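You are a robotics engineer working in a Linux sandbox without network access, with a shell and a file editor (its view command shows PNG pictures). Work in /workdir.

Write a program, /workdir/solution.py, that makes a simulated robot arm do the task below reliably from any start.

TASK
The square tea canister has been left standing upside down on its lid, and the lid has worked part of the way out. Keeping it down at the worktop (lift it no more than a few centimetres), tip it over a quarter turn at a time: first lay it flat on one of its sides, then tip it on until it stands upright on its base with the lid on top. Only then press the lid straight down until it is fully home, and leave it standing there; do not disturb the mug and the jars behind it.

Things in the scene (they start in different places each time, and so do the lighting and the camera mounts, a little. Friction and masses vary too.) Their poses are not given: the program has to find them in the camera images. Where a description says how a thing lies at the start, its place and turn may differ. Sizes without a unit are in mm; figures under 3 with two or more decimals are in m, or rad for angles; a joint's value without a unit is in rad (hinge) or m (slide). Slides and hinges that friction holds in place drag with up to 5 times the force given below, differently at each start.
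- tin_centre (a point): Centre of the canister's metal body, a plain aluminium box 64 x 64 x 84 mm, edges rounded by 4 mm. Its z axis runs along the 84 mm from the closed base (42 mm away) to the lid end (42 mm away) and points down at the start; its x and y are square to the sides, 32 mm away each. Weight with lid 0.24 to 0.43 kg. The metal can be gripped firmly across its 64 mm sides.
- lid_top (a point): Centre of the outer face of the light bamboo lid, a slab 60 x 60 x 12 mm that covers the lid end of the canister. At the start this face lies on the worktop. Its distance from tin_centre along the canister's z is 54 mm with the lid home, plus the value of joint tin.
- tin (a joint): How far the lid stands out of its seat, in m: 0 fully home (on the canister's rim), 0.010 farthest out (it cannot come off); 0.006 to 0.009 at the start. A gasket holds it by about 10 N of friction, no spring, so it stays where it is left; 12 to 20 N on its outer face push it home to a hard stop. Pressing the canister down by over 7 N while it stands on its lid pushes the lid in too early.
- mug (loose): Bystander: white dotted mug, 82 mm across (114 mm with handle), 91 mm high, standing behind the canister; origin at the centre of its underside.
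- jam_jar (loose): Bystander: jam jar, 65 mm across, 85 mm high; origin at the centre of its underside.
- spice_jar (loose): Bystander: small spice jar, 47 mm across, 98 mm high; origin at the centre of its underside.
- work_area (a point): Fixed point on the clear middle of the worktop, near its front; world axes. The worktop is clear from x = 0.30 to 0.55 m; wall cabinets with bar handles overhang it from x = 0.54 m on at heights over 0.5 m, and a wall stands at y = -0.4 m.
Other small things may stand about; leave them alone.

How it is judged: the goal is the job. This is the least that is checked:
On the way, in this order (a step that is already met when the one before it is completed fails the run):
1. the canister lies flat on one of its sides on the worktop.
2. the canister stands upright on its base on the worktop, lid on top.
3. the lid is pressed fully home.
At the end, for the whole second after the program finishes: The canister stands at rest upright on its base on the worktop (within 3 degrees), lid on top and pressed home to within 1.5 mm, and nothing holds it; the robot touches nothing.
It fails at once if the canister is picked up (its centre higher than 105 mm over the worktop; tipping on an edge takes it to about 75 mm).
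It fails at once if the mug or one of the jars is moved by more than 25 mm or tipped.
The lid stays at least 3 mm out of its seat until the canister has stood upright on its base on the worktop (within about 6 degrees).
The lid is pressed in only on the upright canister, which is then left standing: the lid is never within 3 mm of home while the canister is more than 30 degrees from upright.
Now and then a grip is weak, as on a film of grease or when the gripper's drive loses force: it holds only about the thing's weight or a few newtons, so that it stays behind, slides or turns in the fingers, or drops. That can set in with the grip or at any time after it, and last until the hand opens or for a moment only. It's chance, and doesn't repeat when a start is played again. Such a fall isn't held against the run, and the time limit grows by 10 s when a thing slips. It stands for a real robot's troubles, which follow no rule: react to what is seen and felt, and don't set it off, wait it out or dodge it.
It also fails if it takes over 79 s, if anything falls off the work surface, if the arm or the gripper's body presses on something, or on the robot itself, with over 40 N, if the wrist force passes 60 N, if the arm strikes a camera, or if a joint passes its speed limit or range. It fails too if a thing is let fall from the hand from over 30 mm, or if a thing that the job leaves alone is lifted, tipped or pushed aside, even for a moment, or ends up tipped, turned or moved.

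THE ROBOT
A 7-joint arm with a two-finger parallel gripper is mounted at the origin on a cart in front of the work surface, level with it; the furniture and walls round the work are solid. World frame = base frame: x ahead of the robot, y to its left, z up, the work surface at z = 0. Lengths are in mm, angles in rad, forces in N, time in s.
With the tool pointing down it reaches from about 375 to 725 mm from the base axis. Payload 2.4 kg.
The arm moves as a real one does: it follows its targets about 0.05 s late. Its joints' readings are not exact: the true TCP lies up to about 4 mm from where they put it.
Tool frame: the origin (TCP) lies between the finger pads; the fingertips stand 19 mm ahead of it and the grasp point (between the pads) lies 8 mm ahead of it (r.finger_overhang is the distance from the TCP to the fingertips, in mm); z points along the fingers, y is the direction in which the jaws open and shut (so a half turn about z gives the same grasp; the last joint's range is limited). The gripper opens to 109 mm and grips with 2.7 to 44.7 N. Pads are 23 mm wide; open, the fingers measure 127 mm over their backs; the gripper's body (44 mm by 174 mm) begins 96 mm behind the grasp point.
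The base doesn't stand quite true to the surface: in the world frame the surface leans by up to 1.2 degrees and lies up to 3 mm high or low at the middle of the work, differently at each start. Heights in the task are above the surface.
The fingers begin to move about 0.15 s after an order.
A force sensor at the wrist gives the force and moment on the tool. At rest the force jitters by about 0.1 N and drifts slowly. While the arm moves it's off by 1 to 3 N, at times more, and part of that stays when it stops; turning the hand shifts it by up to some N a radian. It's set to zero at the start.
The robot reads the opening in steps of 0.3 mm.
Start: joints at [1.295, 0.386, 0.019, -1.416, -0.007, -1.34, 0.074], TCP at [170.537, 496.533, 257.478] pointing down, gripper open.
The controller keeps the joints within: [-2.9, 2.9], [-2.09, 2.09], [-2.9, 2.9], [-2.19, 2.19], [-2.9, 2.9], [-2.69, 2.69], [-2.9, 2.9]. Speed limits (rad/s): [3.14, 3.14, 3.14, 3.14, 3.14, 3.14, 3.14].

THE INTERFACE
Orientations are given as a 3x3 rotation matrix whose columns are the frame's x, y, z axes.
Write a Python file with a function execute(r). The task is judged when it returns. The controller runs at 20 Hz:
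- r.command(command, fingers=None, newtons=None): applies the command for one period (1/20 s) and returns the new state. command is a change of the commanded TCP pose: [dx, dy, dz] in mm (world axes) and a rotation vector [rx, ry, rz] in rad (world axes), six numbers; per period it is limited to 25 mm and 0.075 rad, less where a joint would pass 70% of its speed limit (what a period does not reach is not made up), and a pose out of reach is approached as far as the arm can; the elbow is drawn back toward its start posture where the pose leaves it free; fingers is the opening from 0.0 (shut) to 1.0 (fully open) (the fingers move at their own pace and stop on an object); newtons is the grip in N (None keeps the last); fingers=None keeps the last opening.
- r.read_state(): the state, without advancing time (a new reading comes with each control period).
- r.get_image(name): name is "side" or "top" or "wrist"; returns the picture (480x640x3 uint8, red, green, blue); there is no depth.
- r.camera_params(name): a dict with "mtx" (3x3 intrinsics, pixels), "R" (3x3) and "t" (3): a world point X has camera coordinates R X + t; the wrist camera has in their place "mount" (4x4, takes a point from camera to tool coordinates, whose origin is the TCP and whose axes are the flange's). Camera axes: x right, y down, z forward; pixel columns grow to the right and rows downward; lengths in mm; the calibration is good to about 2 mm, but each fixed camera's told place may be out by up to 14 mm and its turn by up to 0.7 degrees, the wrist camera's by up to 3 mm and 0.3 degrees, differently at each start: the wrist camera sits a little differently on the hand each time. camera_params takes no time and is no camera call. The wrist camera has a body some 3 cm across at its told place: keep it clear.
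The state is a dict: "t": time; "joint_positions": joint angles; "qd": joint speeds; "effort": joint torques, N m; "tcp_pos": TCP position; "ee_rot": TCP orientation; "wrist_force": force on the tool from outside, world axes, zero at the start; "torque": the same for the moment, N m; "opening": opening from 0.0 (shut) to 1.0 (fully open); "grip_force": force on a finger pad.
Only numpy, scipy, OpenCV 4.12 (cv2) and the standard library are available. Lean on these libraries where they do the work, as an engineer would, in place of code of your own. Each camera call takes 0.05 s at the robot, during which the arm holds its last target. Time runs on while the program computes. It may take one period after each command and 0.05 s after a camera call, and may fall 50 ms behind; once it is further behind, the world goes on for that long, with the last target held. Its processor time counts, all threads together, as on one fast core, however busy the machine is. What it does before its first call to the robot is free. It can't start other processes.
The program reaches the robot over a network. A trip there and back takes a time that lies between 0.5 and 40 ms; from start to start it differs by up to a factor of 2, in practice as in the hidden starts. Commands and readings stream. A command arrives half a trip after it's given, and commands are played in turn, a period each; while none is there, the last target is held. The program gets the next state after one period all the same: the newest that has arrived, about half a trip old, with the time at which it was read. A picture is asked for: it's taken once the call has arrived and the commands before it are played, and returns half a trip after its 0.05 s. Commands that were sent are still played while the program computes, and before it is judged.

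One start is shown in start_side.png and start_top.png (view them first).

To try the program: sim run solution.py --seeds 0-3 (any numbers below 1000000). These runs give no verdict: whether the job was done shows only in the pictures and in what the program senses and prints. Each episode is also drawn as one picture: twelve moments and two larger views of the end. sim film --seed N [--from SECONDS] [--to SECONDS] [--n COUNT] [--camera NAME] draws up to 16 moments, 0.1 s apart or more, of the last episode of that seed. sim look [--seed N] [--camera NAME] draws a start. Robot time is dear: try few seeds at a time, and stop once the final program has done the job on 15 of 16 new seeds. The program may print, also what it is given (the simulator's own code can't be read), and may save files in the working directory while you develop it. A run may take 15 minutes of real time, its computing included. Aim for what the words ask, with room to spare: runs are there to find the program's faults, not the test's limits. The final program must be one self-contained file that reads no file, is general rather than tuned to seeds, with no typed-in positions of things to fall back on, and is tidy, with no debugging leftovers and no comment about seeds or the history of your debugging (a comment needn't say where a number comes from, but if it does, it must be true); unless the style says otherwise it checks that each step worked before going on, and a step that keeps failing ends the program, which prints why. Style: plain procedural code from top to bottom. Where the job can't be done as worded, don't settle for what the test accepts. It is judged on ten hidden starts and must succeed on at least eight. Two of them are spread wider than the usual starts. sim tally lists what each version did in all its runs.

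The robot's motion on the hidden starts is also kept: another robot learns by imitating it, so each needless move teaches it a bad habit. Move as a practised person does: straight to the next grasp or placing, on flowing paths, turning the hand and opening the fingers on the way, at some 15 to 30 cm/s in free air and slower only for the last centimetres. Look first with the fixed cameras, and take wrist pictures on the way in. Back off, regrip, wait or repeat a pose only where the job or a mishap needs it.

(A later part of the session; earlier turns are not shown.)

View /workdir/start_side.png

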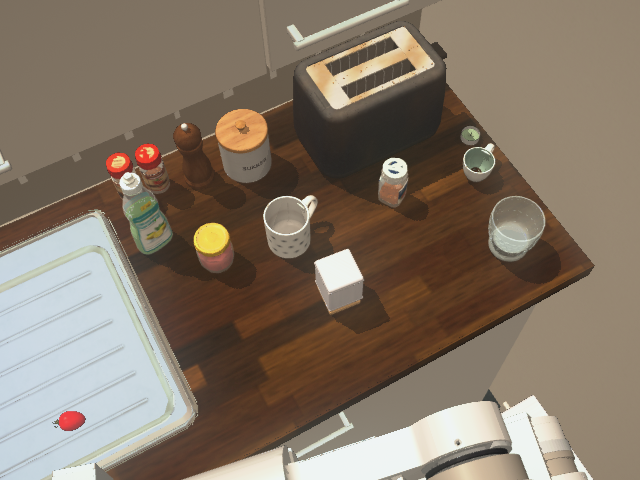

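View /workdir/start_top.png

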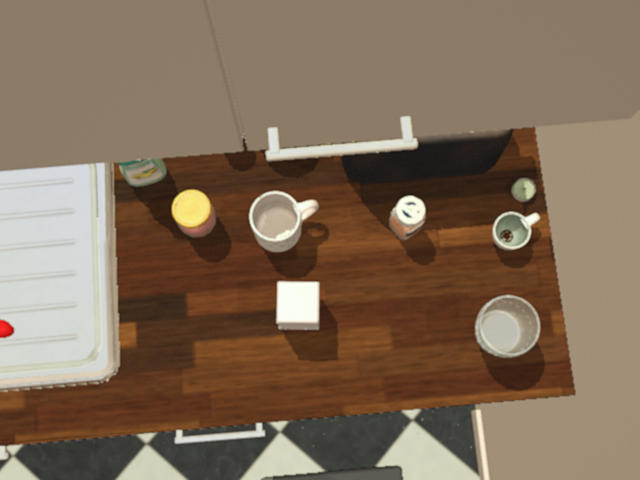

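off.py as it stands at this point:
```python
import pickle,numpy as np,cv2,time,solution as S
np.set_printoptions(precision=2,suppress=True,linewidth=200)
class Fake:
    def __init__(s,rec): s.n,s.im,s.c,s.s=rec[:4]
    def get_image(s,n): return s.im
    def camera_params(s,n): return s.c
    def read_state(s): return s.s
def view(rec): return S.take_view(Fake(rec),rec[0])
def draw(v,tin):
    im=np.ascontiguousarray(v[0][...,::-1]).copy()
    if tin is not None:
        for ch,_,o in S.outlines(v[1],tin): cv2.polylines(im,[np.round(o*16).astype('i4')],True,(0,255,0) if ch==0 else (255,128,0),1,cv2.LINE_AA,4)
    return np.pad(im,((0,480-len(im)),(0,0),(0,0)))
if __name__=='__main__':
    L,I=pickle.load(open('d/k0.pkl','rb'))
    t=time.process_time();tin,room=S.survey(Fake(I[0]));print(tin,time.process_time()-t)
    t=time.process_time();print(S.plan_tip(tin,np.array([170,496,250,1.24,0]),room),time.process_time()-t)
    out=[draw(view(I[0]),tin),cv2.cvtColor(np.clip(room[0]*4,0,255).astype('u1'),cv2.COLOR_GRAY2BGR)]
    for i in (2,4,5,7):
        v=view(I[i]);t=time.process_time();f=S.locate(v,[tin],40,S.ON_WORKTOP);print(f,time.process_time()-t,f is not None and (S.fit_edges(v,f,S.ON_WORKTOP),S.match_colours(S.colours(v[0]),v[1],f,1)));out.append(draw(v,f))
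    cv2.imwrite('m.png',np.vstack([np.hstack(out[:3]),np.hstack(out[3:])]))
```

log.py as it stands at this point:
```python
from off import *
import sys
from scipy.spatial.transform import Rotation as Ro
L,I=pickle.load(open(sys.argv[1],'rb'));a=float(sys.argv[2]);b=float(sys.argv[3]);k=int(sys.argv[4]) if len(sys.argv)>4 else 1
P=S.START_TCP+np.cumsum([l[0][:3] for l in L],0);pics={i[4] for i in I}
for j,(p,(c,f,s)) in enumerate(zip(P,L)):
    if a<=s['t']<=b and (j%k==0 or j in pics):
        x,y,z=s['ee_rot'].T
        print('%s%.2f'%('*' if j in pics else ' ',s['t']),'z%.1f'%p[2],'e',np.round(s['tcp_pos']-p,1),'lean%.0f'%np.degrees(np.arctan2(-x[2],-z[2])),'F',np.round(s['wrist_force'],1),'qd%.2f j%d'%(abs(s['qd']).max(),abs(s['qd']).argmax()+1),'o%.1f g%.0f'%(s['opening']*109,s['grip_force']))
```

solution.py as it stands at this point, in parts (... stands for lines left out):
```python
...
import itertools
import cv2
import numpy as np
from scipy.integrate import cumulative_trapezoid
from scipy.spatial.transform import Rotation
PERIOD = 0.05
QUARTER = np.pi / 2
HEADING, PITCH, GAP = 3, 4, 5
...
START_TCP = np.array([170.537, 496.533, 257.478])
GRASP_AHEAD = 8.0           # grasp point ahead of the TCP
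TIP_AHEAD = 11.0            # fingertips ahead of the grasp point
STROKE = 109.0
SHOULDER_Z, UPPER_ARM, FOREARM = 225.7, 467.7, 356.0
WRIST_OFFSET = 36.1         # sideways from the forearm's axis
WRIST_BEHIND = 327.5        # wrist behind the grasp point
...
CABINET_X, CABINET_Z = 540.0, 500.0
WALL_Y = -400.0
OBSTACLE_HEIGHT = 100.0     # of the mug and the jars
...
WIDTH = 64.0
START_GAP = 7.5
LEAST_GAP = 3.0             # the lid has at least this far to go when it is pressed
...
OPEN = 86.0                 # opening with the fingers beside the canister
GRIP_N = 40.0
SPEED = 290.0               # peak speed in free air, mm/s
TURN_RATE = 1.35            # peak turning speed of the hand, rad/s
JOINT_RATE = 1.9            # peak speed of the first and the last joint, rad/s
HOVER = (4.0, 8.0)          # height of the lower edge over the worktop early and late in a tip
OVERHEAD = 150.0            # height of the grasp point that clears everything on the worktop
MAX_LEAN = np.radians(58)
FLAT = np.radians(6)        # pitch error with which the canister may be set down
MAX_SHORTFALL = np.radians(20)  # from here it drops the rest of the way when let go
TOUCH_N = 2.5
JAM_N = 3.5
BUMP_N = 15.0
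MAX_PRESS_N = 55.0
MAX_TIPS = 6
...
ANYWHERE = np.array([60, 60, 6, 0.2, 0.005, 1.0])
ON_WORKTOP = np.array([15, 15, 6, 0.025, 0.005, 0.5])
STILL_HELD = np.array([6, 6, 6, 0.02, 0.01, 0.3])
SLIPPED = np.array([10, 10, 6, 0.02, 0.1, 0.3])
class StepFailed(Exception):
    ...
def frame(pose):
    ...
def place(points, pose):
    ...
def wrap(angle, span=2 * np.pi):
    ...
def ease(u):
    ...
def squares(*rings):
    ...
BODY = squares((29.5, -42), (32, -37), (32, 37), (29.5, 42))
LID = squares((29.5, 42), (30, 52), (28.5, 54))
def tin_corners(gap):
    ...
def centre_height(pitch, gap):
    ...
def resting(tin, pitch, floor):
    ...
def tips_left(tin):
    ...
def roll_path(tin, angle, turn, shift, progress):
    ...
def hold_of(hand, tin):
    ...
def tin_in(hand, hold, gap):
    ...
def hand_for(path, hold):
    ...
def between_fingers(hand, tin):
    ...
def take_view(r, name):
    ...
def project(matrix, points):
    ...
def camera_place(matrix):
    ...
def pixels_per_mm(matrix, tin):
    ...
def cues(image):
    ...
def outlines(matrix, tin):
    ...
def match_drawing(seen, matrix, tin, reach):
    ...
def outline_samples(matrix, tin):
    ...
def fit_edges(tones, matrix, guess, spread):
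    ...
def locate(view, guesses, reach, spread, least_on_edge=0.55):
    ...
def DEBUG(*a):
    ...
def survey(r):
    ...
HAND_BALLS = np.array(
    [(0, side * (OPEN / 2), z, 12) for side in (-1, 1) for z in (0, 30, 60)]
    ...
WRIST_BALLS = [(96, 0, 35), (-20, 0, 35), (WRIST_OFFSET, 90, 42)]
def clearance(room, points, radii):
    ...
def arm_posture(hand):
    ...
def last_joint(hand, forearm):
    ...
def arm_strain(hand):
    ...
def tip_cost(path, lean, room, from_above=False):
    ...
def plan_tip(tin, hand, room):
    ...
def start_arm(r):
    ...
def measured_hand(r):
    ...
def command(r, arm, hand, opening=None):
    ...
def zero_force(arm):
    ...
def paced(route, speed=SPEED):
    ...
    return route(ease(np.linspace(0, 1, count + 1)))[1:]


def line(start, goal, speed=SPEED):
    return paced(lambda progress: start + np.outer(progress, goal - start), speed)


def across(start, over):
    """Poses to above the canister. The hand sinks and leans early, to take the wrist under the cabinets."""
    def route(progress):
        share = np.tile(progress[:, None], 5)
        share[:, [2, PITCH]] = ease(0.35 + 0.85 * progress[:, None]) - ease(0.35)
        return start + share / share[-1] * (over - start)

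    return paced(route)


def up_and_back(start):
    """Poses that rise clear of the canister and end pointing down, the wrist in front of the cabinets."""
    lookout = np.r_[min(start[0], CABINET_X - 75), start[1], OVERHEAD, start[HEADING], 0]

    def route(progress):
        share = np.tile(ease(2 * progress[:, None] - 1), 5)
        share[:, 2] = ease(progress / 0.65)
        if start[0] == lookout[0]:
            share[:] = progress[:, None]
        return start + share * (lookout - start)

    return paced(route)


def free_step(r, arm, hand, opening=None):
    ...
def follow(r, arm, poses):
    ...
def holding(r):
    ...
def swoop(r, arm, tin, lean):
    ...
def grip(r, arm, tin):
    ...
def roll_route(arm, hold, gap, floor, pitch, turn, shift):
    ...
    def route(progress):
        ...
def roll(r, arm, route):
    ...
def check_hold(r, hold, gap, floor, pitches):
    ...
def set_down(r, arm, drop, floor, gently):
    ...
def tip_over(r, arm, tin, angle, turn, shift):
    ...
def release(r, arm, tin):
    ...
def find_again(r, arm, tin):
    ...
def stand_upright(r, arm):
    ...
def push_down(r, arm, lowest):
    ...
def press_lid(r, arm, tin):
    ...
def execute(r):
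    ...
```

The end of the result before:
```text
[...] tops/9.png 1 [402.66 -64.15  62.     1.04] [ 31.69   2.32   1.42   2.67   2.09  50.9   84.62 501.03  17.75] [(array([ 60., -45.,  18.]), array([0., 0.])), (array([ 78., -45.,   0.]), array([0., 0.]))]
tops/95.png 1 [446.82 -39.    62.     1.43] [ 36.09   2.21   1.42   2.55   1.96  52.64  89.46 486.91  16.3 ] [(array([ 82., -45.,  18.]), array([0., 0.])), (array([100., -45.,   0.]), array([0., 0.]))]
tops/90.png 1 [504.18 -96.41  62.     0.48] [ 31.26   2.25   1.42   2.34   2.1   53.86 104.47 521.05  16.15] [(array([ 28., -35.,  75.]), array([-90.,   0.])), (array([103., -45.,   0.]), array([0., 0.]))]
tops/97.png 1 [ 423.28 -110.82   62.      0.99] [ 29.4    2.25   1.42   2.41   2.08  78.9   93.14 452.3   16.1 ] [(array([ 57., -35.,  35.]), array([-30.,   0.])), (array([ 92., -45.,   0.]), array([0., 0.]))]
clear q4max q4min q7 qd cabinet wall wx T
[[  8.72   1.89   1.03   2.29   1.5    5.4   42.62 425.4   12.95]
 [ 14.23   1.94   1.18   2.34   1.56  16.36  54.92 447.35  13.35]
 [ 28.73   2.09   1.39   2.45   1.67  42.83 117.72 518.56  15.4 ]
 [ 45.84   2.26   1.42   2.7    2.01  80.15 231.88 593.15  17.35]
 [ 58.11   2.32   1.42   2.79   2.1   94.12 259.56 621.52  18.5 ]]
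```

```bash
cd /workdir; python3 - <<'E'
s=open('/workdir/solution.py').read()
def between(a,b,new):
    global s
    i=s.index(a);j=s.index(b,i);s=s[:i]+new+s[j:]
between('def across','def up_and_back','''def across(start, over):
    """Poses to above the canister, on the gentle curve that keeps the arm farthest from its bounds."""
    swing = abs(np.arctan2(start[1], start[0]) - np.arctan2(over[1], over[0]))
    outward = (start + over)[:2] / np.linalg.norm((start + over)[:2])

    def curve(bow, sink, lean):
        bend = np.r_[bow * swing * outward, sink * (over - start)[2], 0, lean * (over - start)[PITCH]]
        return lambda u: start + np.outer(u, over - start) + np.outer(u * (1 - u), bend)

    routes = [curve(*shape) for shape in itertools.product((0, 100, 200), (0, 1), (0, -0.7, 0.7))]
    return paced(min(routes, key=lambda route: arm_strain(route(np.linspace(0, 1, 20))).sum().round()))


''')
open('/workdir/solution.py','w').write(s)
E
export OMP_NUM_THREADS=1; python3 sweep.py; python3 - <<'E'
from off import *
L,I=pickle.load(open('d/k0.pkl','rb'));out=[]
for n in (33,12,63,85):
    rec=('top',cv2.imread(f'tops/{n}.png')[...,::-1].copy(),I[0][2],None);tin,room=S.survey(Fake(rec))
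    tin,lean,a,tu,sh=S.plan_tip(tin,np.array([170.5,496.5,249.5,1.24,0]),room);p=S.roll_path(tin,a,tu,sh,np.linspace(0,1,17));h=p[:,:5].copy();h[:,4]+=lean-p[0,4]
    c=np.array([S.clearance(room,S.place(S.HAND_BALLS[k:k+1,:3],h),S.HAND_BALLS[k:k+1,3]) for k in range(len(S.HAND_BALLS))]);print(n,c.min(0).round(),c.argmin(0),S.clearance(room,S.place(S.tin_corners(7.5),p),0).round())
    im=draw(view(rec),tin);im[room[0]==0]=(255,0,255);out.append(cv2.resize(im[130:370,100:420],None,fx=1.5,fy=1.5))
cv2.imwrite('m.png',np.hstack(out))
E
```

View /workdir/m.png

```text
tops/12.png 0 [555.34 240.29  62.     1.4 ] [  4.75   2.05   0.9    2.49   1.62  19.08 149.84 588.1   14.9 ] [(array([80., 35.,  0.]), array([-90., -60.])), (array([80., 45.,  0.]), array([0., 0.]))]
tops/33.png 0 [533.21  41.9   62.09   1.37] [-12.     1.99   1.28   2.37   1.54  42.06  93.51 587.7   14.2 ] [(array([78., 55., 18.]), array([-90.,  90.])), (array([96., 45.,  0.]), array([0., 0.]))]
tops/63.png 0 [449.66 266.45  61.47   0.41] [ -1.38   1.97   1.41   2.35   1.59  37.72 224.96 546.97  13.35] [(array([114.,  35.,   0.]), array([-60., -30.])), (array([114.,  45.,   0.]), array([0., 0.]))]
tops/85.png 0 [489.46 267.64  62.3    0.95] [  0.42   2.     0.84   2.34   1.58  22.6  246.17 598.14  14.8 ] [(array([55., 35., 55.]), array([-60.,   0.])), (array([110.,  45.,   0.]), array([0., 0.]))]
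tops/80.png 0 [ 399.53 -135.07   61.65    1.24] [ 44.44   2.05   1.42   2.5    1.63  87.9   46.35 432.99  15.5 ] [(array([ 71., -35.,  18.]), array([0., 0.])), (array([ 89., -45.,   0.]), array([0., 0.]))]
tops/97.png 0 [491.74 -99.57  62.21   0.32] [ 27.73   2.07   1.29   2.49   1.94   1.82  72.42 551.19  16.1 ] [(array([108., -35., -18.]), array([-60.,   0.])), (array([ 90., -45.,   0.]), array([0., 0.]))]
clear q4max q4min q7 qd cabinet wall wx T
[[-12.     1.9    0.84   2.22   1.46   1.82  46.35 432.99  13.1 ]
 [ 10.21   1.92   1.16   2.29   1.49  14.    73.24 481.3   13.26]
 [ 28.14   2.01   1.42   2.42   1.63  28.34 118.03 527.38  14.4 ]
 [ 45.11   2.09   1.42   2.55   1.94  61.51 244.73 599.93  15.74]
 [ 55.88   2.12   1.42   2.58   1.98  87.9  289.43 627.68  16.1 ]]
tops/35.png 1 [444.08 268.12  62.     0.43] [  8.72   1.94   1.41   2.32   1.57  41.31 259.56 548.42  13.1 ] [(array([115.,  35.,   0.]), array([-60.,   0.])), (array([115.,  45.,   0.]), array([0., 0.]))]
tops/41.png 1 [ 392.14 -129.87   62.      0.34] [ 26.33   2.03   1.42   2.71   1.93  21.78  45.11 527.69  16.1 ] [(array([109., -35., -35.]), array([60., 30.])), (array([ 74., -45.,   0.]), array([0., 0.]))]
tops/59.png 1 [ 490.46 -111.18   62.      0.03] [ 39.55   2.06   1.41   2.41   1.9    5.04  53.83 496.37  15.6 ] [(array([ 92., -35.,   0.]), array([-60.,   0.])), (array([ 92., -45.,   0.]), array([0., 0.]))]
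tops/60.png 1 [384.51 -19.01  62.     0.64] [ 45.32   2.15   1.27   2.74   1.95  24.74 144.26 598.18  17.1 ] [(array([127., -45., -55.]), array([ 60., -30.])), (array([ 72., -45., -18.]), array([0., 0.]))]
tops/44.png 1 [ 366.44 -108.41   62.      0.52] [ 26.39   2.18   1.3    2.81   2.03  23.11  79.   579.27  17.2 ] [(array([120., -35., -55.]), array([90., 60.])), (array([ 65., -45.,   0.]), array([0., 0.]))]
tops/76.png 1 [ 424.86 -118.33   62.      0.09] [ 45.14   2.04   1.42   2.57   1.86  20.47  48.36 498.65  15.8 ] [(array([ 95., -35., -18.]), array([0., 0.])), (array([ 77., -45.,   0.]), array([0., 0.]))]
tops/72.png 1 [ 505.23 -122.73   62.      1.54] [ 28.72   2.06   1.38   2.36   1.84   3.07  42.58 499.41  15.25] [(array([ 88., -35.,   0.]), array([-60.,   0.])), (array([ 88., -45.,   0.]), array([0., 0.]))]
tops/94.png 1 [ 507.3  -122.08   62.      0.06] [ 29.3    2.05   1.33   2.38   1.85   1.95  42.62 518.1   15.1 ] [(array([ 93., -35.,   0.]), array([-30.,   0.])), (array([ 93., -45.,   0.]), array([0., 0.]))]
clear q4max q4min q7 qd cabinet wall wx T
[[  8.72   1.89   1.02   2.29   1.48   1.95  42.58 425.39  12.9 ]
 [ 14.23   1.94   1.18   2.33   1.54  15.39  54.87 447.35  13.3 ]
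 [ 28.73   2.04   1.42   2.45   1.66  37.61 117.74 518.56  14.78]
 [ 45.84   2.12   1.42   2.69   1.98  78.43 231.88 593.15  16.1 ]
 [ 58.11   2.18   1.42   2.81   2.03  94.1  259.56 621.52  17.2 ]]
33 [-6.  0.  6. 12. 18. 23. 28. 33. 39. 45. 51. 53. 49. 47. 45. 45. 48.] [0 0 0 1 1 1 1 1 1 1 1 6 6 6 6 6 6] [ 15.  24.  31.  36.  41.  46.  52.  57.  62.  66.  72.  76.  83.  89.  94. 100. 105.]
12 [ 7. 12. 19. 28. 40. 54. 67. 72. 59. 49. 41. 33. 29. 34. 40. 43. 54.] [ 1  1  1  1  1  1  1  6  6  6  6  6  6  6 11 11 11] [ 34.  33.  40.  47.  59.  66.  66.  64.  63.  65.  72.  74.  75.  81.  86.  92. 100.]
63 [-1.  7. 19. 31. 45. 56. 67. 74. 64. 56. 49. 44. 42. 46. 51. 52. 58.] [ 2  2  2  2  2  1  1  6  6  6  6  6  6  6 11 11 11] [  3.  15.  27.  32.  36.  38.  42.  46.  52.  56.  62.  67.  74.  80.  87.  94. 102.]
85 [  0.  14.  25.  37.  51.  65.  78.  92. 106. 113. 118. 123. 126. 129. 133. 134. 135.] [5 5 5 5 5 4 4 4 4 0 0 0 0 0 0 0 0] [15. 24. 36. 40. 40. 42. 47. 51. 55. 61. 66. 68. 71. 74. 79. 85. 90.]
```

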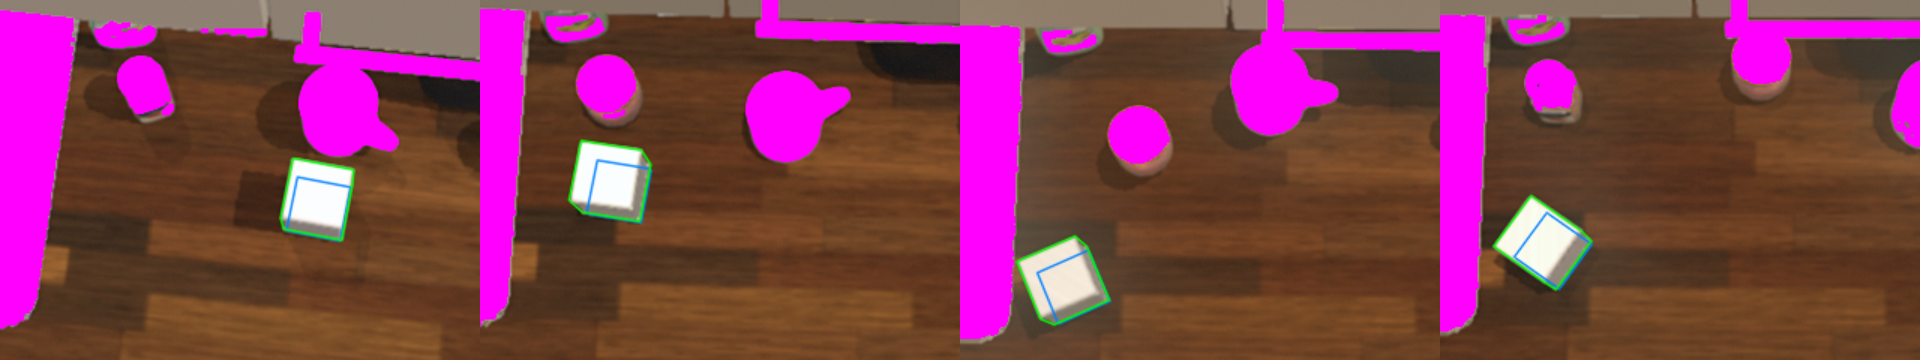

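```bash
cd /workdir; python3 - <<'E'
from off import *
out=[]
for f in ('e_199157','b_129586'):
    L,I=pickle.load(open(f'd/{f}.pkl','rb'));out.append(np.hstack([I[1][1][...,::-1],I[2][1][...,::-1]]))
    T=view(I[0])[1]
    if f[0]=='e':
        tin=S.survey(Fake(I[0]))[0];A=np.zeros((4,3));A[:3,0]=[0,-.5,0];A[:3,1]=[-.5,0,0];A[:3,2]=[tin[0]+170,tin[1]+160,97];A[3,2]=1
        w=cv2.warpPerspective(I[0][1][...,::-1],T@A,(640,480),flags=cv2.WARP_INVERSE_MAP|2)
    else:
        tin=S.survey(Fake(I[0]))[0];A[:3,2]=[tin[0]+170,tin[1]+160,92];w=cv2.warpPerspective(I[0][1][...,::-1],T@A,(640,480),flags=cv2.WARP_INVERSE_MAP|2)
    out[-1]=np.hstack([out[-1],w])
cv2.imwrite('m.png',np.vstack(out))
E
python3 log.py d/e_199157.pkl 3.0 4.8
```

View /workdir/m.png

```text
 3.00 z179.9 e [-6.4  5.7  0.8] lean48 F [ 0.3  2.7 -1.1] qd0.30 j5 o86.0 g0
 3.05 z178.5 e [-6.1  5.3  0.8] lean49 F [ 0.7  0.7 -0.6] qd0.29 j5 o86.0 g0
 3.10 z177.1 e [-5.5  4.8  0.8] lean50 F [ 0.1  0.3 -0.6] qd0.27 j5 o86.0 g0
 3.15 z175.9 e [-4.9  4.1  0.8] lean50 F [-1.6  0.1 -1. ] qd0.25 j5 o86.0 g0
 3.20 z174.8 e [-4.4  3.4  0.7] lean51 F [-0.5  0.4 -0.3] qd0.23 j5 o86.0 g0
 3.25 z173.7 e [-3.8  2.4  0.6] lean52 F [ 0.9  0.3 -1.6] qd0.21 j5 o86.0 g0
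 3.30 z172.8 e [-3.3  1.4  0.6] lean53 F [ 1.4 -0.2 -1.5] qd0.21 j5 o86.0 g0
 3.35 z172.0 e [-2.9  1.2  0.6] lean53 F [ 0.3  0.7 -1.5] qd0.16 j5 o86.0 g0
*3.46 z170.5 e [-2.4  1.3  1.1] lean54 F [-0.8  0.9 -0.6] qd0.15 j5 o86.0 g0
 3.51 z167.8 e [-2.1  4.6  2.7] lean54 F [ 0.9  1.  -0.5] qd0.14 j2 o86.0 g0
 3.56 z164.1 e [-1.8  5.8  2.9] lean54 F [-0.4  1.7 -1.1] qd0.17 j2 o86.0 g0
 3.61 z159.4 e [-0.6  4.8  4.2] lean55 F [-0.6  2.3  0.3] qd0.17 j6 o86.0 g0
 3.66 z153.9 e [0.2 3.6 5.1] lean55 F [ 0.4  1.2 -1.1] qd0.19 j6 o86.0 g0
 3.71 z147.9 e [0.6 1.9 5.4] lean55 F [ 0.4  1.4 -1.2] qd0.20 j6 o86.0 g0
 3.76 z141.3 e [0.8 0.1 5.7] lean55 F [ 0.5  0.8 -1.8] qd0.21 j6 o86.0 g0
 3.81 z134.3 e [ 0.9 -1.4  6.4] lean55 F [-0.1  0.5  0.3] qd0.21 j6 o86.0 g0
 3.86 z127.1 e [ 0.9 -1.3  6.6] lean55 F [ 0.7  0.7 -1. ] qd0.23 j6 o86.0 g0
 3.91 z119.8 e [ 0.8 -1.3  6.6] lean55 F [ 0.8  1.5 -1.3] qd0.22 j6 o86.0 g0
 3.96 z112.4 e [ 0.6 -1.3  6.6] lean55 F [-0.3  1.3 -2.5] qd0.21 j6 o86.0 g0
 4.01 z105.1 e [ 0.5 -1.1  6.5] lean55 F [ 0.3  1.8 -2. ] qd0.20 j6 o86.0 g0
 4.06 z98.1 e [ 0.4 -0.9  6.4] lean55 F [ 0.8  0.7 -1.5] qd0.20 j2 o86.0 g0
 4.11 z91.3 e [ 0.3 -0.4  6. ] lean55 F [ 0.4  0.7 -1.6] qd0.19 j2 o86.0 g0
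 4.16 z85.0 e [0.2 0.2 5.5] lean55 F [-0.1  0.4 -1.9] qd0.18 j2 o86.0 g0
 4.21 z79.4 e [0.1 0.8 4.9] lean55 F [-0.   1.4 -2.9] qd0.17 j2 o86.0 g0
 4.26 z74.4 e [-0.   1.5  4.1] lean55 F [ 0.4  1.3 -0.8] qd0.15 j2 o86.0 g0
 4.31 z70.3 e [-0.1  1.5  3.2] lean55 F [ 0.6  1.8 -1.5] qd0.13 j2 o86.0 g0
 4.36 z67.3 e [-0.1  1.2  2.5] lean55 F [-0.8  1.3 -1.7] qd0.10 j2 o86.0 g0
 4.41 z65.3 e [-0.1  1.1  1.5] lean55 F [-0.9  1.3 -1.5] qd0.07 j2 o86.0 g0
 4.46 z64.6 e [-0.1  0.9  0.3] lean55 F [-0.   1.2 -1.5] qd0.03 j2 o86.0 g0
 4.51 z64.6 e [-0.1  0.9 -0.3] lean55 F [-0.1  1.6 -1.3] qd0.01 j6 o86.0 g0
 4.56 z64.6 e [-0.2  0.9 -0.4] lean55 F [-0.2  1.4 -1. ] qd0.00 j6 o86.0 g0
 4.61 z64.6 e [-0.3  1.  -0.6] lean55 F [-0.4  1.4 -0.9] qd0.01 j5 o86.0 g0
 4.66 z64.6 e [-0.3  1.  -0.6] lean55 F [-0.   1.6 -1.1] qd0.01 j3 o82.8 g0
 4.71 z64.6 e [-0.3  0.6 -0.4] lean55 F [-0.1  1.8 -1.4] qd0.02 j3 o76.9 g0
 4.76 z64.6 e [-0.3  0.3 -0.3] lean55 F [-0.2  1.7 -1.6] qd0.02 j3 o70.0 g0
```

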